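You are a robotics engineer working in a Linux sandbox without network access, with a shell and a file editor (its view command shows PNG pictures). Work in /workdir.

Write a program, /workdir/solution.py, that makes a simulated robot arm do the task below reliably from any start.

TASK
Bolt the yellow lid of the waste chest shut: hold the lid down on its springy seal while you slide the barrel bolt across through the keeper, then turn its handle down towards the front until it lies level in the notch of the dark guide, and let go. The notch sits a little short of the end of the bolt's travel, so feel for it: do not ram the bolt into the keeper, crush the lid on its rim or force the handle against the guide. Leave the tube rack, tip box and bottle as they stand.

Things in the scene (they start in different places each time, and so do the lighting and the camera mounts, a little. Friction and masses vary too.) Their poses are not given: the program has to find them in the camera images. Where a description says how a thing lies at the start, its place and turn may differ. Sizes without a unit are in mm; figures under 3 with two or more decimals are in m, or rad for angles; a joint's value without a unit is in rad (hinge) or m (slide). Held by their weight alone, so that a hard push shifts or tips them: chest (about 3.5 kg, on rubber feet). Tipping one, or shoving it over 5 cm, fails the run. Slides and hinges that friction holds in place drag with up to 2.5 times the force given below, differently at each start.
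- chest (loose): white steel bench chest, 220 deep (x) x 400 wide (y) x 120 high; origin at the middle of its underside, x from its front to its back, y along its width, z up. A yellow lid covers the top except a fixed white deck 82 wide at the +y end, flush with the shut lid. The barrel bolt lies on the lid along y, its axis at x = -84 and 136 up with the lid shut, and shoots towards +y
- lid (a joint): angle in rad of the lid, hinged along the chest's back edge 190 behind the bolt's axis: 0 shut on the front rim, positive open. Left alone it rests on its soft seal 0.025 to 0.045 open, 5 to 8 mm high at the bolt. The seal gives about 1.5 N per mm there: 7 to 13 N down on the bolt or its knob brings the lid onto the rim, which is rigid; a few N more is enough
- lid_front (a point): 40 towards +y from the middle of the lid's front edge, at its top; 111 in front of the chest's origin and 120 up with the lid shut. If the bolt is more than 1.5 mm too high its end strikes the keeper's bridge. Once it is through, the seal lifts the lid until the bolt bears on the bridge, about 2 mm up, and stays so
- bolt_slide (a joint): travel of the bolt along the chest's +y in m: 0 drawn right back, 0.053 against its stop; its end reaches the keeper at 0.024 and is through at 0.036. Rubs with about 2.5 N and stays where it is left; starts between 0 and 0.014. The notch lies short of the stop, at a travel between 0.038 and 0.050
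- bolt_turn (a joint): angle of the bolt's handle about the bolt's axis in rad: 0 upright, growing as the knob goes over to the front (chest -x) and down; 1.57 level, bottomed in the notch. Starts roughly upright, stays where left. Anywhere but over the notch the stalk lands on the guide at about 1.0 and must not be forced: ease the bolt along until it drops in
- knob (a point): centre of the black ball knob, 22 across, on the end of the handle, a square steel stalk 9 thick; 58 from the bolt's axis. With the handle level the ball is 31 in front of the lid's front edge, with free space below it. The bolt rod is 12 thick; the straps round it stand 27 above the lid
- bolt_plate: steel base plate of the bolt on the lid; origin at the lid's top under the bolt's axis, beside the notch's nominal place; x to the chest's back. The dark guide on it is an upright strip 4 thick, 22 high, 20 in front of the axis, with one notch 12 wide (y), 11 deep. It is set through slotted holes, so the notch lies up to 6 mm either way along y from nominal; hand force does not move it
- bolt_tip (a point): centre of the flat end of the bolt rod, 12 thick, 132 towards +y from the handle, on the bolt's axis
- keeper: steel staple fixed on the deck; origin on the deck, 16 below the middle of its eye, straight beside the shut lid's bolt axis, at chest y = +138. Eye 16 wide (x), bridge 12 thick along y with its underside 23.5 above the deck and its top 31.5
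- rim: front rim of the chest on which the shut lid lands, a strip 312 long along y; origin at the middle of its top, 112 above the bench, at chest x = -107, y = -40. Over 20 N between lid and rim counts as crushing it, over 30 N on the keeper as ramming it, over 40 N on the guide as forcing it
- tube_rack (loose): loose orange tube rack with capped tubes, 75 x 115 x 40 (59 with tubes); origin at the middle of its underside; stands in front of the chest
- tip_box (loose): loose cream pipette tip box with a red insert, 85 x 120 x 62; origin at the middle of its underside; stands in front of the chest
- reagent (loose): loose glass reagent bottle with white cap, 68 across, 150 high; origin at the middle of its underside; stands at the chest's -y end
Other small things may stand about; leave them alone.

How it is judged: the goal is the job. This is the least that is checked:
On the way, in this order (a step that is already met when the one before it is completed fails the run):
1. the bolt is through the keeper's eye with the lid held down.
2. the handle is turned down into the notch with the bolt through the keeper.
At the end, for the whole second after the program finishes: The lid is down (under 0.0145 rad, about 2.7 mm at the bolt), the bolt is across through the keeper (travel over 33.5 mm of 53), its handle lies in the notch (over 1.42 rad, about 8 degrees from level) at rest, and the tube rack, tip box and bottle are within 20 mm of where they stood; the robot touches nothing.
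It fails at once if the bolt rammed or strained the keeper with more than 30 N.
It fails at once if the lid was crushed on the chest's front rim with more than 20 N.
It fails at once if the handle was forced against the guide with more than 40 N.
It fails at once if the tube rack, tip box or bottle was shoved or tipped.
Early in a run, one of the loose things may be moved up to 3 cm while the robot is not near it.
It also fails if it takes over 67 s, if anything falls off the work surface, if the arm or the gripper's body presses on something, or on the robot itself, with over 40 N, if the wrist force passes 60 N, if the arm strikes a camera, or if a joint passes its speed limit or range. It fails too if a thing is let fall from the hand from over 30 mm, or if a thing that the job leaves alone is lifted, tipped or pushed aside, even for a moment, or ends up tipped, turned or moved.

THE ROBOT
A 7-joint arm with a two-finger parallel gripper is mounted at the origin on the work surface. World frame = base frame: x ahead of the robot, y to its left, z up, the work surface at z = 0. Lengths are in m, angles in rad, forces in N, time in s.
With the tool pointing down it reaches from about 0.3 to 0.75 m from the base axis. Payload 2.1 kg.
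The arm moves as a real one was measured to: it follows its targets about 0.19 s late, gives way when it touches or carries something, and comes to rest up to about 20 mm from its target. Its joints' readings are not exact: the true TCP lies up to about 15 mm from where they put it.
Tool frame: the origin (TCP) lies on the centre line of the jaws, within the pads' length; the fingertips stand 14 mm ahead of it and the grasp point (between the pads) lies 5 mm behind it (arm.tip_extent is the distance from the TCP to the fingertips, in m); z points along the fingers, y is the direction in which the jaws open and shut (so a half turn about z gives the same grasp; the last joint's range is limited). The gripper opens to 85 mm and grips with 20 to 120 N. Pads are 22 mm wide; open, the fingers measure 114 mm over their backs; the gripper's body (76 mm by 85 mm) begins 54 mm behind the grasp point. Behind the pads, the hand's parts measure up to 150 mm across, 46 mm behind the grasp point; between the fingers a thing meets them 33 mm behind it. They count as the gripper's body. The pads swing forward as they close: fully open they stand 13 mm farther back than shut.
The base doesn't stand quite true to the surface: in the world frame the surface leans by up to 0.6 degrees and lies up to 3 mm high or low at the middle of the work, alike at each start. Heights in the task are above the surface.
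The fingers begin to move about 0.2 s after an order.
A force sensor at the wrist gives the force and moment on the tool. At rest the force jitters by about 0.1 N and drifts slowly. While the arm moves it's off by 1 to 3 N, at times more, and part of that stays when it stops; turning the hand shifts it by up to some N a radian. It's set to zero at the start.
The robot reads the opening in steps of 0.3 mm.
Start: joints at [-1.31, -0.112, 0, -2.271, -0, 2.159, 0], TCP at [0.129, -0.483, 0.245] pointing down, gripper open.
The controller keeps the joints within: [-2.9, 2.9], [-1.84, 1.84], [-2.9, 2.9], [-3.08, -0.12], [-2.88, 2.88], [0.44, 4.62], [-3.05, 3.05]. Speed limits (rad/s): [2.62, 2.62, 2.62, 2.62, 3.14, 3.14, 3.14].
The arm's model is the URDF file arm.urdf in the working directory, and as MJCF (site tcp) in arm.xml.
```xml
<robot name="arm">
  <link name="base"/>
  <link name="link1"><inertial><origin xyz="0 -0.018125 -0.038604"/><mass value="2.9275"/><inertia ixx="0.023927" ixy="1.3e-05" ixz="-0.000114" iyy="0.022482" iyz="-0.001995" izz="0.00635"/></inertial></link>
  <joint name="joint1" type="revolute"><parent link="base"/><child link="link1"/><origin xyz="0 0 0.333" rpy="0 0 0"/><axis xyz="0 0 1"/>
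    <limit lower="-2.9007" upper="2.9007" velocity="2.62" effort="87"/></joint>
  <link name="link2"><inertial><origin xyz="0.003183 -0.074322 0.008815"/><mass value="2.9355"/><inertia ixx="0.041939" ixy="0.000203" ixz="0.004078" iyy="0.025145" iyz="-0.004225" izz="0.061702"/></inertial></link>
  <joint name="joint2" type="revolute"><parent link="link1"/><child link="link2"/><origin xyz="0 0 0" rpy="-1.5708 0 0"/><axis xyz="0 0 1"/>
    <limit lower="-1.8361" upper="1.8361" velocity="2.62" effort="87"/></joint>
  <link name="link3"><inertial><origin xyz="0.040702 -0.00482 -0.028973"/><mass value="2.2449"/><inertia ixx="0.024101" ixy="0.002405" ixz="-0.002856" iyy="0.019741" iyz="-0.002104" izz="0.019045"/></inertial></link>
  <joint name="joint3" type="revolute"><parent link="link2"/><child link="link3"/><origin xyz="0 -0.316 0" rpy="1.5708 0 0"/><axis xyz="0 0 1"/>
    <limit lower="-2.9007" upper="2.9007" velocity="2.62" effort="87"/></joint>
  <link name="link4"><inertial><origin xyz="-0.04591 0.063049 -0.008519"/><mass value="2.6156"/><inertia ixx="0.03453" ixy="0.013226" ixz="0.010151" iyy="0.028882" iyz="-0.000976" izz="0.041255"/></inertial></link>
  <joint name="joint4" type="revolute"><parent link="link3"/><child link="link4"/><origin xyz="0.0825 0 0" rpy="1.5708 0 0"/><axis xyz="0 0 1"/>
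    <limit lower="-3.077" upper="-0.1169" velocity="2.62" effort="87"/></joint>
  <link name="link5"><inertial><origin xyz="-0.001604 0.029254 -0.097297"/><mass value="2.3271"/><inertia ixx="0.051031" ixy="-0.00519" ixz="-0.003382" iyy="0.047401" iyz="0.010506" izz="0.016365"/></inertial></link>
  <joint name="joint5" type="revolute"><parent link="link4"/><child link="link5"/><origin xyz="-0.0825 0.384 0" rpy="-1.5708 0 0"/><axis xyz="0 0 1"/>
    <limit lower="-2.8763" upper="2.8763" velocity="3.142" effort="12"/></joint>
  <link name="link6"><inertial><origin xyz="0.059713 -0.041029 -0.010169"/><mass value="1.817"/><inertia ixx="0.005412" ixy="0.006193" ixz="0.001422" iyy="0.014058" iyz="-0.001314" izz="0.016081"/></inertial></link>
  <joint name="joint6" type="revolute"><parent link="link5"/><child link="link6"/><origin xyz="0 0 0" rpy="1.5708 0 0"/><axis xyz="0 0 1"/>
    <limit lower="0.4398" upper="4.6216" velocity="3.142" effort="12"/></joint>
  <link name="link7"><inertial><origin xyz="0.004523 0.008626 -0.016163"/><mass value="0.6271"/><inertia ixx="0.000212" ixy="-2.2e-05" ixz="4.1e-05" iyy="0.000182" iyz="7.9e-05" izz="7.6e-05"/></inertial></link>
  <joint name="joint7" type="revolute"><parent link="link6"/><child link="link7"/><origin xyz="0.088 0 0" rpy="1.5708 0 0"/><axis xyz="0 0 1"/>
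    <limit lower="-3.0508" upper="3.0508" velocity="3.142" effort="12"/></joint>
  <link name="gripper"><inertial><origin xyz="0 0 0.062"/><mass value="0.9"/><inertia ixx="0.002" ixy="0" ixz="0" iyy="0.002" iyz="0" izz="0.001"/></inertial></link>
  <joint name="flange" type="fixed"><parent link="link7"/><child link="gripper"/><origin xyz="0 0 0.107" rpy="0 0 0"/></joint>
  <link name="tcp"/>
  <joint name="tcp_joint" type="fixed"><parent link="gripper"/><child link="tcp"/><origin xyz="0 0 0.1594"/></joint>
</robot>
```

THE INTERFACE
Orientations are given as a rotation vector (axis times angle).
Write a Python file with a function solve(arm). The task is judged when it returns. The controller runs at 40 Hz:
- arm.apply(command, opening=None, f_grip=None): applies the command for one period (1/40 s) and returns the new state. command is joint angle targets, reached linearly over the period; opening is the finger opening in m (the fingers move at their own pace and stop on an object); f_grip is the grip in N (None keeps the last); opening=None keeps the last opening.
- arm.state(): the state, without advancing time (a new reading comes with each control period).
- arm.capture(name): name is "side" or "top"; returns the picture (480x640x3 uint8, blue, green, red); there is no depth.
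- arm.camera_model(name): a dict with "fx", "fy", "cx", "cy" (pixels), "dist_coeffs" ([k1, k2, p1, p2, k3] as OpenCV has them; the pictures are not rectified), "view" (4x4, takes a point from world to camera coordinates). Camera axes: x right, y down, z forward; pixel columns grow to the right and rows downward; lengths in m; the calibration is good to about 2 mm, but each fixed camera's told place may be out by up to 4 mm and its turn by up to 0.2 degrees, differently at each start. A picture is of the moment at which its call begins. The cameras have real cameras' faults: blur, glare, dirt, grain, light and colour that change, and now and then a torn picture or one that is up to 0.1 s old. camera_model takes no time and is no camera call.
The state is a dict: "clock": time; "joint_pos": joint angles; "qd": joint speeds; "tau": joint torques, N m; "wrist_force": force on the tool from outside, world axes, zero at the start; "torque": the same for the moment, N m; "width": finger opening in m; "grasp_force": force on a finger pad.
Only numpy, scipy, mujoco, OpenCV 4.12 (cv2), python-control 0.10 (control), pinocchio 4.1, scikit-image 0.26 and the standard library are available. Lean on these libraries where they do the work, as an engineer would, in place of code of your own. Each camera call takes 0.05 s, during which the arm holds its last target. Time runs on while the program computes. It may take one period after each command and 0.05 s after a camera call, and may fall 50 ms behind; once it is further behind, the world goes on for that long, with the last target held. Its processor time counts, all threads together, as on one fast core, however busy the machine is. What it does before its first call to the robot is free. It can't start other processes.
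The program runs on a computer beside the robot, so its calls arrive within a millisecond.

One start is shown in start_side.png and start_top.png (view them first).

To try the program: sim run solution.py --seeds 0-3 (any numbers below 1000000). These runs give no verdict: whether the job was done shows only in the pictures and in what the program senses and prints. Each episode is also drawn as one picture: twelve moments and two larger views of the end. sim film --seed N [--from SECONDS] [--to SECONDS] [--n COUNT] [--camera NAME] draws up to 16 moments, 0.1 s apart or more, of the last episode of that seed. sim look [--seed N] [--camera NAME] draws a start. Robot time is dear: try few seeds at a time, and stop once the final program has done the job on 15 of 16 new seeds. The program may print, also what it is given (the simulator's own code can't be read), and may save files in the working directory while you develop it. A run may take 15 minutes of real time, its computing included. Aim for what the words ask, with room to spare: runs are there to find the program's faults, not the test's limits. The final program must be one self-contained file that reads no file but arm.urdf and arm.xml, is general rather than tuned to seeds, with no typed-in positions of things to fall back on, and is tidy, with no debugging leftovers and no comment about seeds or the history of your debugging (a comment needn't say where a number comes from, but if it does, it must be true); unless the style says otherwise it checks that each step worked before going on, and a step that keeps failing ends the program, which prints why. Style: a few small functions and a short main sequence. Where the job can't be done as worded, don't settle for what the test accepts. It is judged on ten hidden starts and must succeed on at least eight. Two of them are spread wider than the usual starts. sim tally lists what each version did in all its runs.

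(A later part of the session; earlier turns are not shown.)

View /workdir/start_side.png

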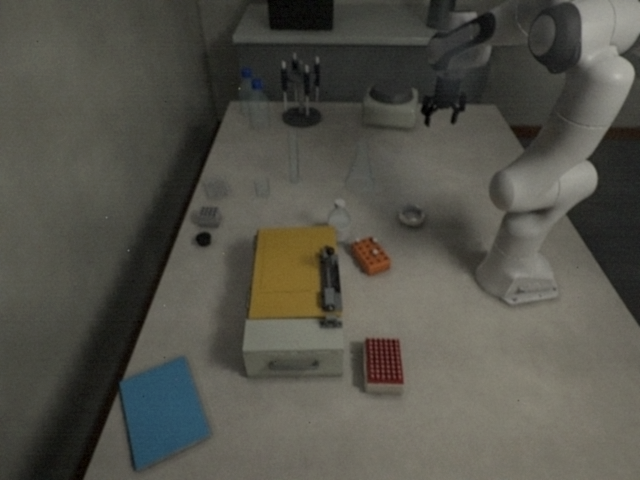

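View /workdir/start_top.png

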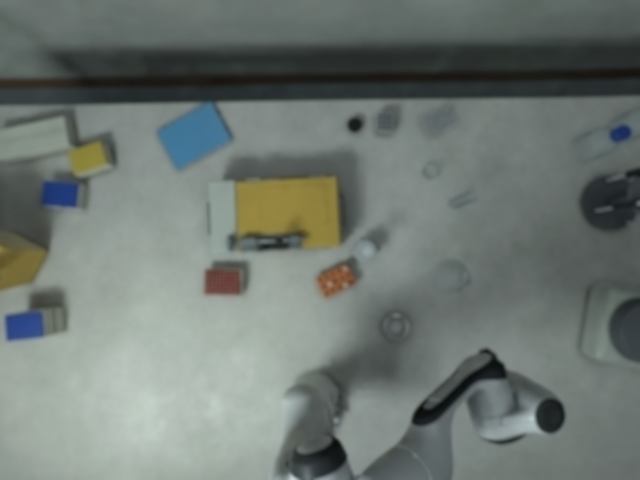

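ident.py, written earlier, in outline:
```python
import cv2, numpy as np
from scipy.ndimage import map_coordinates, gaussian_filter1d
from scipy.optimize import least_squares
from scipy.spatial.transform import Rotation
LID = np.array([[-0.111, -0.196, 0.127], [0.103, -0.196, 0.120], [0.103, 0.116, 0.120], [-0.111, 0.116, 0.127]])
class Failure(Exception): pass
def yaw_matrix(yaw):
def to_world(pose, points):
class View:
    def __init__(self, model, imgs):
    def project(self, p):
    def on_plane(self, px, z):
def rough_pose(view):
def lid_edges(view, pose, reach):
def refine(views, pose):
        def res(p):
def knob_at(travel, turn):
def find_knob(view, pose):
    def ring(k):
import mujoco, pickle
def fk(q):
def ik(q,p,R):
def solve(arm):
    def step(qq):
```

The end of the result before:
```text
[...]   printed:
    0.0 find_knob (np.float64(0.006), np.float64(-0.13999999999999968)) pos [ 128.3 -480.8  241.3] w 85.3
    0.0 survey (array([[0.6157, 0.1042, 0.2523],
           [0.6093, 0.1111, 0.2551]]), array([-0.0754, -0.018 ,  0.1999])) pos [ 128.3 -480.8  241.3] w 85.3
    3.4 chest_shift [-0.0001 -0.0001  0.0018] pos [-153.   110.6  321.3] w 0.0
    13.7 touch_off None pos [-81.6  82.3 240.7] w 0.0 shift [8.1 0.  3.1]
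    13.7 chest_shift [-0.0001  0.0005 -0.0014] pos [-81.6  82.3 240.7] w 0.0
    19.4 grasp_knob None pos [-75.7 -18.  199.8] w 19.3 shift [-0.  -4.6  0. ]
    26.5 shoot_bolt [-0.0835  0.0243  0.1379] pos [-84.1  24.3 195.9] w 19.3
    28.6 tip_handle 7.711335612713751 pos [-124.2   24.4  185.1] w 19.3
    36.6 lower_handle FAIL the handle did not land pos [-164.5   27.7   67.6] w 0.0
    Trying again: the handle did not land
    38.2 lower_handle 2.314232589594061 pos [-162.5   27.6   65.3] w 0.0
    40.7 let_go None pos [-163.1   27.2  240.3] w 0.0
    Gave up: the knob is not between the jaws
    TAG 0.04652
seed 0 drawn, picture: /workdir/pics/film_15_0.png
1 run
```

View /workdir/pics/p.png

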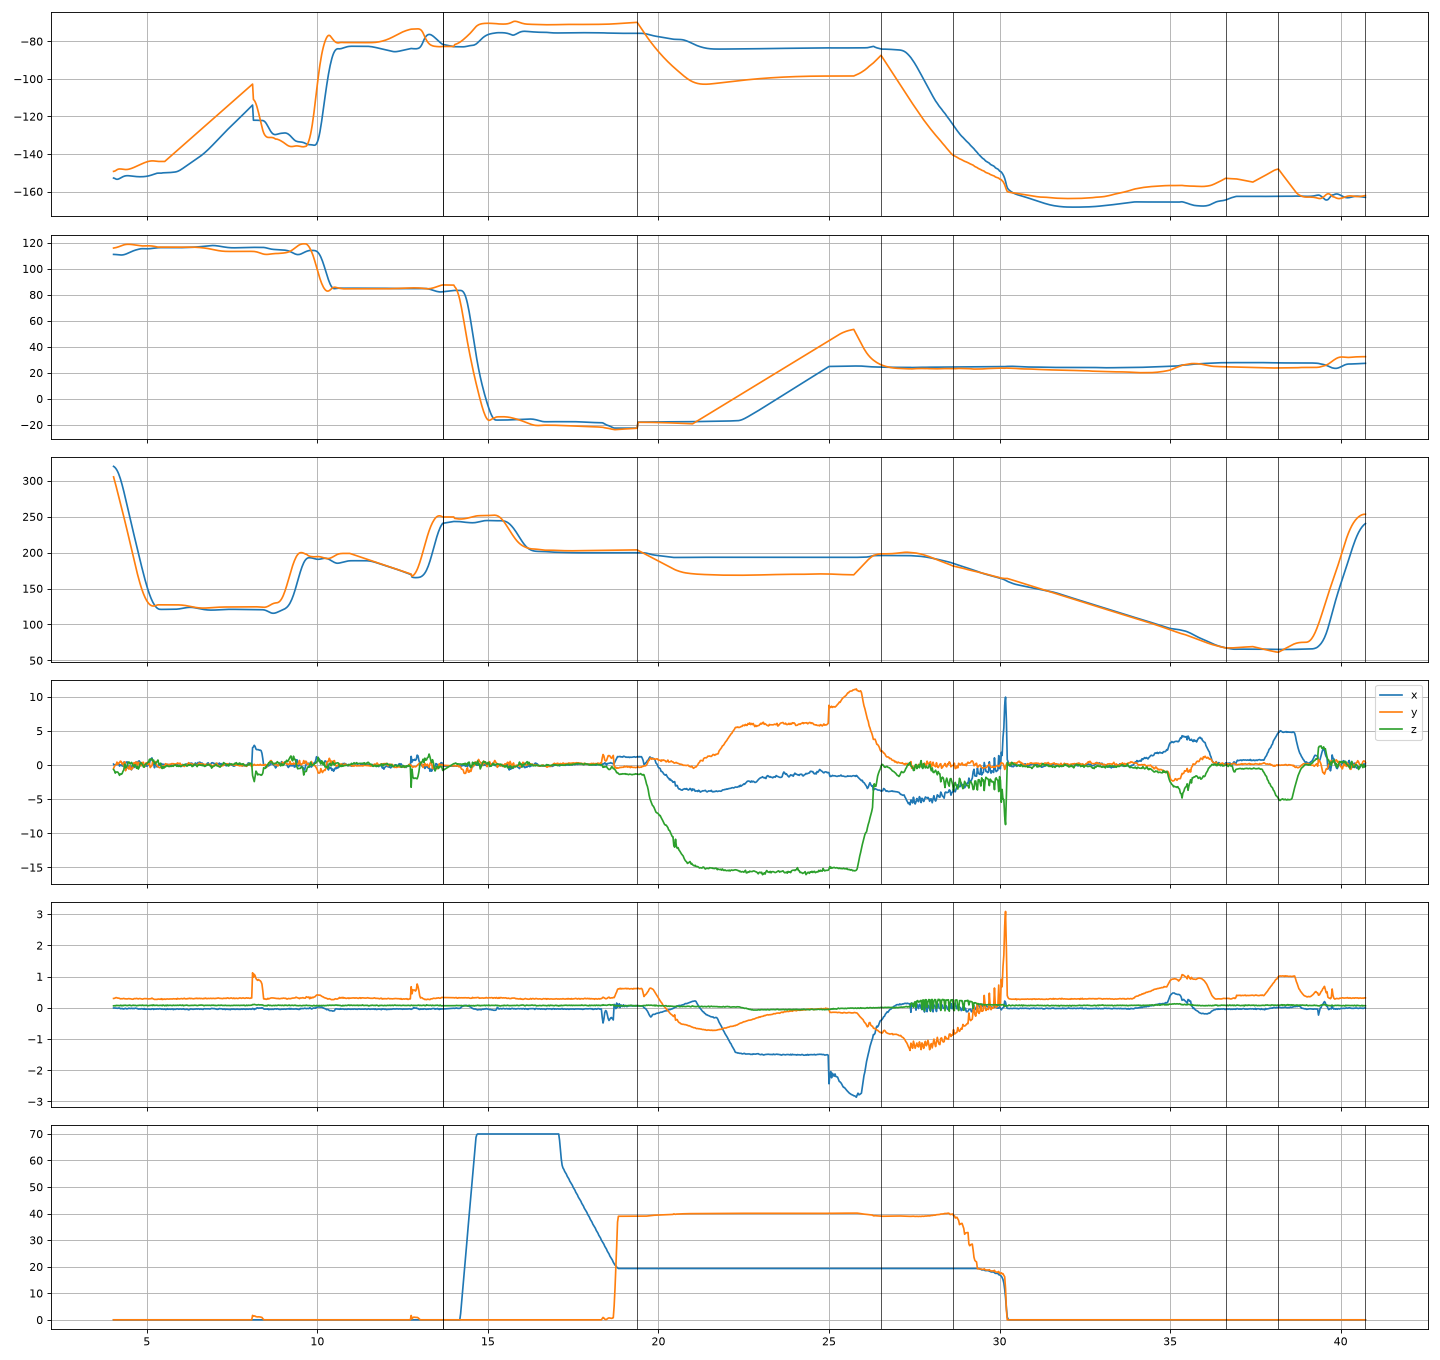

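```bash
cd /workdir; cat > q.py <<'E'
import pickle,sys,numpy as np
from ident import fk,Rotation
np.set_printoptions(precision=2,suppress=True,linewidth=200)
L,E,d,o,A=pickle.load(open(f'data/run{sys.argv[1]}.pkl','rb')); g=lambda k:np.array([l[k] for l in L]); t=g('clock')
tg=[e for e,n in E if n=='grasp_knob'][0]; z=(t>tg-2.6)&(t<tg-2.1)
R=np.array([fk(q)[1] for q in g('joint_pos')])
F=np.einsum('nij,ni->nj',R,g('wrist_force')-g('wrist_force')[z].mean(0)); M=np.einsum('nij,ni->nj',R,g('torque')-g('torque')[z].mean(0))
for i in range(0,len(t),int(sys.argv[4])):
    if float(sys.argv[2])<t[i]<float(sys.argv[3]):
        print('%.2f'%t[i],L[i]['pos']*1e3,'tilt',Rotation.from_matrix(A.T@R[i]@np.diag([1,-1,-1])).as_rotvec()*57.3,'F',F[i],'M@tcp',M[i]-np.cross([0,0,.2664],F[i]),'%.1f %.1f'%(L[i]['width']*1e3,L[i]['grasp_force']))
E
python3 q.py 0 8 8.4 2;python3 q.py 0 18.2 19 2; python3 q.py 0 19 27 12;python3 q.py 0 27 30.3 2; sim film --seed 0 --from 26 --to 31 --n 6
```

```text
8.03 [-115.28  116.38  120.7 ] tilt [0.62 0.34 0.42] F [-0.24  0.12  0.34] M@tcp [ 0.03  0.04 -0.01] 0.0 0.0
8.07 [-114.37  116.4   120.7 ] tilt [0.62 0.31 0.43] F [-0.04 -0.12  0.25] M@tcp [-0.04 -0.02 -0.01] 0.0 0.0
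8.12 [-122.03  116.39  120.58] tilt [0.63 0.36 0.43] F [-2.78 -0.02 -1.87] M@tcp [ 0.01  0.04 -0.02] 0.0 1.3
8.18 [-122.02  116.39  120.58] tilt [0.62 0.41 0.43] F [-2.84 -0.03 -1.56] M@tcp [ 0.01  0.01 -0.02] 0.0 1.4
8.22 [-122.04  116.37  120.61] tilt [0.61 0.44 0.44] F [-2.38 -0.01 -1.01] M@tcp [ 0.04  0.02 -0.01] 0.0 1.1
8.28 [-122.05  116.38  120.58] tilt [0.61 0.44 0.44] F [-2.38 -0.02 -1.25] M@tcp [ 0.02  0.01 -0.02] 0.0 1.1
8.32 [-122.07  116.37  120.57] tilt [0.61 0.44 0.44] F [-2.32  0.1  -1.32] M@tcp [ 0.06  0.03 -0.01] 0.0 1.1
8.38 [-122.11  116.37  120.55] tilt [0.61 0.45 0.44] F [-1.86 -0.03 -1.34] M@tcp [ 0.04  0.02 -0.01] 0.0 0.9
18.23 [-75.47 -18.36 199.7 ] tilt [-0.13  1.36 -0.7 ] F [-0.15  0.13  0.07] M@tcp [0.05 0.04 0.  ] 32.6 0.0
18.27 [-75.47 -18.4  199.71] tilt [-0.13  1.36 -0.7 ] F [-0.13  0.03  0.07] M@tcp [ 0.    0.04 -0.  ] 31.3 0.0
18.32 [-75.48 -18.44 199.71] tilt [-0.13  1.36 -0.7 ] F [-0.07  0.1   0.04] M@tcp [ 0.03  0.01 -0.01] 30.0 0.0
18.38 [-75.49 -18.66 199.72] tilt [-0.13  1.36 -0.71] F [-0.22  1.39 -0.33] M@tcp [-0.08  0.01 -0.01] 29.0 0.9
18.43 [-75.55 -19.44 199.73] tilt [-0.13  1.35 -0.74] F [-0.35  0.57 -0.28] M@tcp [ 0.03  0.07 -0.01] 27.7 0.3
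18.48 [-75.59 -20.11 199.74] tilt [-0.14  1.34 -0.76] F [-0.01  0.49 -0.2 ] M@tcp [ 0.05 -0.01 -0.  ] 26.6 0.1
18.52 [-75.61 -20.55 199.75] tilt [-0.14  1.34 -0.77] F [-0.26  1.21 -0.54] M@tcp [ 0.01  0.03 -0.01] 25.3 0.6
18.57 [-75.65 -21.13 199.76] tilt [-0.14  1.33 -0.79] F [-0.31  1.18 -0.62] M@tcp [-0.01  0.06 -0.02] 24.0 0.7
18.62 [-75.69 -21.77 199.76] tilt [-0.14  1.32 -0.8 ] F [-0.29  0.82 -0.24] M@tcp [-0.06  0.04 -0.01] 23.0 0.5
18.68 [-75.72 -22.34 199.78] tilt [-0.15  1.31 -0.81] F [-0.17  1.26 -0.52] M@tcp [-0.02  0.   -0.01] 21.7 0.8
18.73 [-75.74 -22.57 199.78] tilt [-0.15  1.31 -0.81] F [-0.54 -0.56 -0.66] M@tcp [-0.03  0.04 -0.  ] 20.6 11.6
18.77 [-75.75 -22.58 199.78] tilt [-0.15  1.31 -0.8 ] F [-1.07 -0.63 -1.1 ] M@tcp [0.02 0.05 0.  ] 19.8 27.8
18.82 [-75.74 -22.58 199.78] tilt [-0.15  1.31 -0.8 ] F [-1.28 -0.59 -1.21] M@tcp [-0.07  0.01  0.01] 19.3 39.0
18.88 [-75.75 -22.57 199.78] tilt [-0.15  1.31 -0.8 ] F [-1.33 -0.46 -1.33] M@tcp [-0.08  0.01  0.01] 19.3 39.0
18.93 [-75.75 -22.57 199.77] tilt [-0.15  1.31 -0.8 ] F [-1.27 -0.45 -1.31] M@tcp [-0.03 -0.   -0.  ] 19.3 39.0
18.98 [-75.75 -22.58 199.77] tilt [-0.15  1.31 -0.8 ] F [-1.35 -0.46 -1.26] M@tcp [0.01 0.03 0.01] 19.3 39.0
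19.23 [-75.74 -22.58 199.78] tilt [-0.15  1.31 -0.8 ] F [-1.21 -0.44 -1.4 ] M@tcp [-0.01 -0.01 -0.  ] 19.3 39.0
19.52 [-75.77 -18.   199.76] tilt [-0.15  1.31 -0.8 ] F [-1.06 -0.34 -1.44] M@tcp [ 0.01 -0.03  0.01] 19.3 39.0
19.82 [-76.92 -17.85 197.  ] tilt [-0.15  1.26 -0.79] F [-1.17  0.79 -5.89] M@tcp [ 0.02 -0.01  0.  ] 19.3 39.3
20.12 [-77.9  -17.79 195.16] tilt [-0.26  0.52 -0.74] F [ 0.97  0.52 -8.14] M@tcp [ 0.05 -0.07  0.01] 19.3 39.5
20.43 [-78.84 -17.72 193.31] tilt [-0.39 -0.32 -0.71] F [  2.56   0.35 -10.48] M@tcp [ 0.12 -0.14  0.03] 19.3 39.7
20.73 [-79.23 -17.66 193.17] tilt [-0.52 -1.15 -0.67] F [  3.77  -0.13 -13.26] M@tcp [ 0.11 -0.2   0.04] 19.3 39.9
21.02 [-81.44 -17.62 193.33] tilt [-0.61 -1.57 -0.64] F [  3.99  -0.53 -14.58] M@tcp [ 0.11 -0.15  0.04] 19.3 40.0
21.32 [-83.39 -17.44 193.43] tilt [-0.67 -1.81 -0.63] F [  4.24   0.93 -14.8 ] M@tcp [ 0.16 -0.15  0.04] 19.3 40.0
21.62 [-84.1  -17.36 193.45] tilt [-0.7  -1.94 -0.62] F [  4.36   1.5  -14.97] M@tcp [ 0.13 -0.15  0.03] 19.3 40.0
21.93 [-84.12 -17.21 193.44] tilt [-0.71 -1.98 -0.61] F [  4.16   3.04 -15.28] M@tcp [ 0.09 -0.17  0.03] 19.3 40.0
22.23 [-84.09 -17.   193.44] tilt [-0.71 -1.99 -0.58] F [  3.87   5.21 -15.16] M@tcp [ 0.08 -0.16  0.01] 19.3 40.1
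22.52 [-84.04 -15.2  193.43] tilt [-0.69 -1.99 -0.4 ] F [  3.38   5.77 -15.41] M@tcp [ 0.12 -0.16  0.05] 19.3 40.1
22.82 [-83.96 -10.75 193.43] tilt [-0.67 -1.98 -0.06] F [  3.07   5.65 -15.4 ] M@tcp [ 0.06 -0.18  0.1 ] 19.3 40.1
23.12 [-83.88  -5.89 193.42] tilt [-0.65 -1.97 -0.04] F [  2.35   6.07 -15.84] M@tcp [ 0.15 -0.09  0.09] 19.3 40.1
23.43 [-83.81  -0.95 193.41] tilt [-0.62 -1.96 -0.04] F [  2.3    5.95 -15.61] M@tcp [ 0.12 -0.14  0.09] 19.3 40.1
23.73 [-83.74   3.95 193.4 ] tilt [-0.59 -1.95 -0.05] F [  1.87   6.14 -15.63] M@tcp [ 0.16 -0.09  0.08] 19.3 40.1
24.02 [-83.67   8.87 193.39] tilt [-0.56 -1.94 -0.05] F [  1.83   5.78 -15.23] M@tcp [ 0.07 -0.11  0.08] 19.3 40.1
24.32 [-83.61  13.8  193.38] tilt [-0.53 -1.94 -0.06] F [  1.75   6.16 -15.94] M@tcp [ 0.17 -0.12  0.08] 19.3 40.1
24.62 [-83.56  18.73 193.37] tilt [-0.5  -1.93 -0.06] F [  1.82   5.88 -15.58] M@tcp [ 0.1  -0.15  0.08] 19.3 40.1
24.93 [-83.5   23.67 193.36] tilt [-0.47 -1.93 -0.07] F [  1.52   5.84 -15.34] M@tcp [ 0.08 -0.09  0.08] 19.3 40.1
25.23 [-83.52  24.86 193.36] tilt [-0.49 -1.93 -0.17] F [  2.16   8.68 -14.89] M@tcp [ 0.14 -0.14  0.05] 19.3 40.1
25.52 [-83.52  25.05 193.34] tilt [-0.59 -1.92 -0.27] F [  2.2   10.38 -14.96] M@tcp [ 0.15 -0.13  0.01] 19.3 40.1
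25.82 [-83.51  25.15 193.35] tilt [-0.73 -1.92 -0.3 ] F [  2.15  10.93 -15.  ] M@tcp [ 0.16 -0.11  0.  ] 19.3 40.2
26.12 [-83.4   24.73 193.87] tilt [-0.74 -1.97 -0.34] F [ 3.76  6.66 -8.98] M@tcp [ 0.22 -0.1   0.03] 19.3 39.6
26.43 [-83.59  24.38 195.85] tilt [-0.75 -1.78 -0.38] F [ 3.69  2.83 -1.46] M@tcp [0.18 0.02 0.07] 19.3 39.1
26.73 [-84.21  24.22 195.91] tilt [-0.74 -1.5  -0.4 ] F [ 3.84  1.01 -0.2 ] M@tcp [0.17 0.08 0.07] 19.3 39.0
27.02 [-84.56  24.12 195.78] tilt [-0.74 -1.42 -0.41] F [ 3.99  0.27 -1.44] M@tcp [0.22 0.09 0.09] 19.3 39.1
27.07 [-84.64  24.12 195.77] tilt [-0.73 -1.41 -0.42] F [ 4.17  0.14 -1.38] M@tcp [0.21 0.06 0.08] 19.3 39.1
27.12 [-84.79  24.12 195.8 ] tilt [-0.72 -1.38 -0.43] F [ 4.3   0.07 -0.84] M@tcp [0.17 0.05 0.07] 19.3 39.0
27.18 [-85.09  24.1  195.8 ] tilt [-0.71 -1.35 -0.45] F [ 4.43 -0.01 -1.  ] M@tcp [0.16 0.05 0.07] 19.3 39.0
27.23 [-85.55  24.11 195.8 ] tilt [-0.7  -1.34 -0.47] F [ 4.67 -0.15 -0.72] M@tcp [0.15 0.06 0.06] 19.3 39.0
27.27 [-86.24  24.1  195.79] tilt [-0.69 -1.32 -0.49] F [ 5.16 -0.02 -0.21] M@tcp [0.17 0.02 0.05] 19.3 39.0
27.32 [-87.12  24.12 195.77] tilt [-0.68 -1.29 -0.51] F [ 5.63 -0.25  0.12] M@tcp [0.12 0.02 0.05] 19.3 39.0
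27.38 [-88.14  24.12 195.73] tilt [-0.67 -1.25 -0.52] F [ 5.79 -0.12  0.51] M@tcp [0.14 0.1  0.06] 19.3 38.9
27.43 [-89.34  24.01 195.61] tilt [-0.68 -1.2  -0.46] F [ 5.14 -0.68 -0.16] M@tcp [ 0.02  0.12 -0.05] 19.3 39.0
27.48 [-90.65  24.05 195.51] tilt [-0.7  -1.15 -0.4 ] F [ 4.7  -0.68 -0.71] M@tcp [-0.08  0.1   0.07] 19.3 39.0
27.52 [-92.09  24.1  195.4 ] tilt [-0.71 -1.09 -0.33] F [ 5.68 -0.4   0.08] M@tcp [ 0.02  0.07 -0.1 ] 19.3 38.9
27.57 [-93.63  24.11 195.24] tilt [-0.72 -1.03 -0.3 ] F [ 4.88 -0.62 -0.44] M@tcp [ 0.    0.11 -0.12] 19.3 39.0
27.62 [-95.24  24.16 195.06] tilt [-0.73 -0.96 -0.22] F [ 5.34 -0.09  0.08] M@tcp [-0.    0.11 -0.09] 19.3 38.9
27.68 [-96.91  24.16 194.82] tilt [-0.74 -0.89 -0.2 ] F [ 4.92 -0.38  0.29] M@tcp [ 0.01  0.17 -0.14] 19.3 38.9
27.73 [-98.59  24.19 194.56] tilt [-0.75 -0.81 -0.16] F [ 4.84  0.02 -0.27] M@tcp [-0.01  0.11  0.14] 19.3 39.0
27.77 [-100.3    24.21  194.25] tilt [-0.75 -0.73 -0.13] F [ 5.31 -0.11  0.28] M@tcp [-0.    0.17 -0.16] 19.3 39.0
27.82 [-102.     24.2   193.89] tilt [-0.75 -0.65 -0.13] F [ 4.65 -0.38 -0.37] M@tcp [ 0.07  0.12 -0.17] 19.3 39.1
27.88 [-103.69   24.25  193.51] tilt [-0.75 -0.56 -0.07] F [ 4.82  0.41 -0.33] M@tcp [0.02 0.17 0.07] 19.3 39.1
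27.93 [-105.39   24.23  193.09] tilt [-0.74 -0.47 -0.08] F [ 4.9  -0.02 -0.17] M@tcp [ 0.11  0.15 -0.17] 19.3 39.1
27.98 [-107.04   24.27  192.64] tilt [-0.75 -0.37 -0.06] F [ 4.95  0.33 -0.39] M@tcp [0.03 0.16 0.21] 19.3 39.2
28.02 [-108.69   24.27  192.16] tilt [-0.74 -0.28 -0.05] F [ 5.5  -0.2  -0.38] M@tcp [-0.    0.11 -0.17] 19.3 39.3
28.07 [-110.27   24.28  191.65] tilt [-0.73 -0.19 -0.05] F [ 4.47 -0.24 -1.09] M@tcp [ 0.06  0.1  -0.13] 19.3 39.4
28.12 [-111.81   24.29  191.12] tilt [-0.73 -0.11 -0.02] F [ 5.26 -0.41 -0.75] M@tcp [-0.07  0.13 -0.16] 19.3 39.4
28.18 [-113.07   24.29  190.64] tilt [-0.73 -0.08 -0.03] F [ 4.33 -0.34 -1.42] M@tcp [ 0.03  0.07 -0.09] 19.3 39.6
28.23 [-114.45   24.3   190.11] tilt [-0.73 -0.03 -0.01] F [ 4.65 -0.3  -1.21] M@tcp [-0.04  0.21 -0.17] 19.3 39.6
28.27 [-115.5    24.33  189.61] tilt [-0.74 -0.05  0.01] F [ 3.94  0.08 -2.45] M@tcp [0.01 0.21 0.18] 19.3 39.8
28.32 [-116.81   24.31  189.12] tilt [-0.72 -0.02 -0.01] F [ 4.53 -0.48 -1.77] M@tcp [-0.01  0.14 -0.18] 19.3 39.8
28.38 [-117.92   24.35  188.54] tilt [-0.73 -0.04  0.02] F [ 4.83 -0.11 -2.49] M@tcp [ 0.01  0.08 -0.17] 19.3 39.9
28.43 [-119.11   24.34  188.02] tilt [-0.72 -0.04 -0.01] F [ 3.92 -0.28 -2.35] M@tcp [ 0.03  0.18 -0.16] 19.3 40.0
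28.48 [-120.42   24.36  187.33] tilt [-0.73 -0.02  0.01] F [ 3.99  0.05 -2.38] M@tcp [-0.    0.21 -0.16] 19.3 40.1
28.52 [-121.57   24.41  186.69] tilt [-0.73 -0.03  0.01] F [ 3.61  0.35 -3.09] M@tcp [0.14 0.16 0.2 ] 19.3 40.0
28.57 [-122.91   24.36  185.99] tilt [-0.71 -0.   -0.03] F [ 4.39 -0.39 -1.98] M@tcp [ 0.07  0.03 -0.17] 19.3 39.7
28.62 [-124.19   24.41  185.15] tilt [-0.72  0.02 -0.  ] F [ 3.95 -0.18 -2.87] M@tcp [-0.02  0.11 -0.17] 19.3 39.8
28.68 [-125.45   24.47  184.42] tilt [-0.7   0.03 -0.03] F [ 3.83  0.15 -3.01] M@tcp [0.12 0.1  0.18] 19.3 39.2
28.73 [-126.79   24.41  183.54] tilt [-0.7   0.06 -0.03] F [ 3.48 -0.58 -2.93] M@tcp [-0.09  0.15 -0.17] 19.3 38.5
28.77 [-127.96   24.44  182.69] tilt [-0.71  0.08 -0.02] F [ 2.86 -0.52 -3.52] M@tcp [-0.    0.15  0.05] 19.3 38.0
28.82 [-129.2    24.47  181.94] tilt [-0.69  0.13 -0.06] F [ 3.08 -0.02 -1.95] M@tcp [ 0.06  0.22 -0.14] 19.3 35.8
28.88 [-130.28   24.48  181.1 ] tilt [-0.69  0.17 -0.05] F [ 2.59  0.05 -2.73] M@tcp [-0.04  0.25 -0.15] 19.3 36.2
28.93 [-131.14   24.5   180.39] tilt [-0.69  0.19 -0.04] F [ 2.85 -0.11 -3.47] M@tcp [ 0.04  0.06 -0.01] 19.3 35.3
28.98 [-132.16   24.52  179.74] tilt [-0.67  0.26 -0.08] F [ 3.3  -0.16 -2.4 ] M@tcp [-0.07 -0.01 -0.13] 19.3 32.2
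29.02 [-133.1    24.51  178.97] tilt [-0.67  0.31 -0.07] F [ 2.87 -0.23 -2.97] M@tcp [-0.15  0.05 -0.13] 19.3 32.8
29.07 [-133.9    24.53  178.24] tilt [-0.67  0.35 -0.07] F [ 2.68  0.3  -3.04] M@tcp [ 0.01  0.08 -0.15] 19.3 32.9
29.12 [-134.94   24.53  177.51] tilt [-0.66  0.43 -0.08] F [ 2.43  0.17 -2.53] M@tcp [ 0.03 -0.01 -0.13] 19.3 27.9
29.18 [-135.88   24.55  176.69] tilt [-0.66  0.49 -0.09] F [ 2.13  0.46 -2.62] M@tcp [ 0.03  0.1  -0.12] 19.3 28.4
29.23 [-136.68   24.55  175.89] tilt [-0.66  0.54 -0.09] F [ 0.93  0.32 -3.6 ] M@tcp [0.15 0.13 0.09] 19.3 26.2
29.27 [-137.86   24.57  175.1 ] tilt [-0.66  0.65 -0.1 ] F [ 1.53 -0.15 -2.36] M@tcp [ 0.01  0.09 -0.08] 19.3 22.4
29.32 [-138.77   24.6   174.23] tilt [-0.66  0.71 -0.1 ] F [ 1.58  0.14 -3.09] M@tcp [ 0.05 -0.01 -0.06] 19.3 21.8
29.38 [-139.96   24.57  173.33] tilt [-0.65  0.82 -0.11] F [ 1.11 -0.41 -2.17] M@tcp [ 0.05  0.13 -0.06] 19.3 19.2
29.43 [-140.81   24.61  172.44] tilt [-0.65  0.87 -0.11] F [ 1.31 -0.11 -2.54] M@tcp [ 0.02  0.04 -0.04] 19.1 19.1
29.48 [-141.9    24.6   171.57] tilt [-0.65  0.96 -0.12] F [ 1.39 -0.48 -1.89] M@tcp [ 0.02  0.02 -0.02] 18.8 19.0
29.52 [-142.57   24.62  170.81] tilt [-0.65  0.98 -0.12] F [ 1.02 -0.57 -2.19] M@tcp [-0.09  0.09 -0.03] 18.8 19.0
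29.57 [-143.43   24.62  170.08] tilt [-0.65  1.04 -0.12] F [ 0.24 -0.52 -2.41] M@tcp [ 0.    0.13 -0.02] 18.5 18.9
29.62 [-144.08   24.64  169.43] tilt [-0.65  1.06 -0.12] F [ 0.9  -0.47 -1.98] M@tcp [-0.05  0.08 -0.02] 18.5 18.7
29.68 [-144.57   24.65  168.8 ] tilt [-0.65  1.05 -0.13] F [ 0.96 -0.18 -2.18] M@tcp [ 0.01  0.08 -0.03] 18.5 18.7
29.73 [-145.41   24.66  168.16] tilt [-0.65  1.11 -0.13] F [ 0.6  -0.37 -2.07] M@tcp [-0.01  0.07 -0.02] 18.3 18.5
29.77 [-145.95   24.68  167.55] tilt [-0.65  1.11 -0.13] F [ 0.78 -0.45 -2.49] M@tcp [-0.07  0.08 -0.02] 18.0 18.4
29.82 [-146.39   24.68  166.93] tilt [-0.65  1.1  -0.13] F [ 1.01 -0.47 -2.53] M@tcp [-0.06  0.01 -0.02] 18.0 18.4
29.88 [-147.3    24.69  166.25] tilt [-0.65  1.17 -0.13] F [ 0.55 -0.45 -2.06] M@tcp [-0.02  0.05 -0.03] 17.5 18.1
29.93 [-147.82   24.72  165.61] tilt [-0.65  1.16 -0.13] F [ 0.77 -0.2  -2.18] M@tcp [-0.03  0.01 -0.02] 17.5 18.0
29.98 [-148.49   24.72  164.93] tilt [-0.65  1.19 -0.14] F [-1.49 -0.33 -3.86] M@tcp [-0.06 -0.05 -0.03] 17.0 18.2
30.02 [-149.36   24.73  164.19] tilt [-0.65  1.24 -0.14] F [ 0.47 -0.05 -2.25] M@tcp [ 0.01  0.09 -0.03] 16.7 17.3
30.07 [-150.2    24.73  163.45] tilt [-0.65  1.29 -0.14] F [-1.51  0.17 -3.53] M@tcp [ 0.06  0.01 -0.03] 15.9 17.3
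30.12 [-151.82   24.71  162.56] tilt [-0.65  1.43 -0.15] F [-5.58 -0.18 -4.91] M@tcp [ 0.    0.09 -0.04] 13.8 16.7
30.18 [-154.55   24.8   161.39] tilt [-0.64  1.66 -0.17] F [-10.23  -0.36  -8.43] M@tcp [ 0.11 -0.08 -0.03] 8.4 11.8
30.23 [-157.92   24.88  160.04] tilt [-0.65  1.9  -0.18] F [-0.81 -0.08  0.42] M@tcp [-0.    0.11  0.01] 1.0 0.0
30.27 [-159.14   24.91  159.06] tilt [-0.66  1.87 -0.18] F [-0.06  0.08 -0.02] M@tcp [ 0.03  0.01 -0.02] 0.0 0.0
picture: /workdir/pics/part_0_0.png
```

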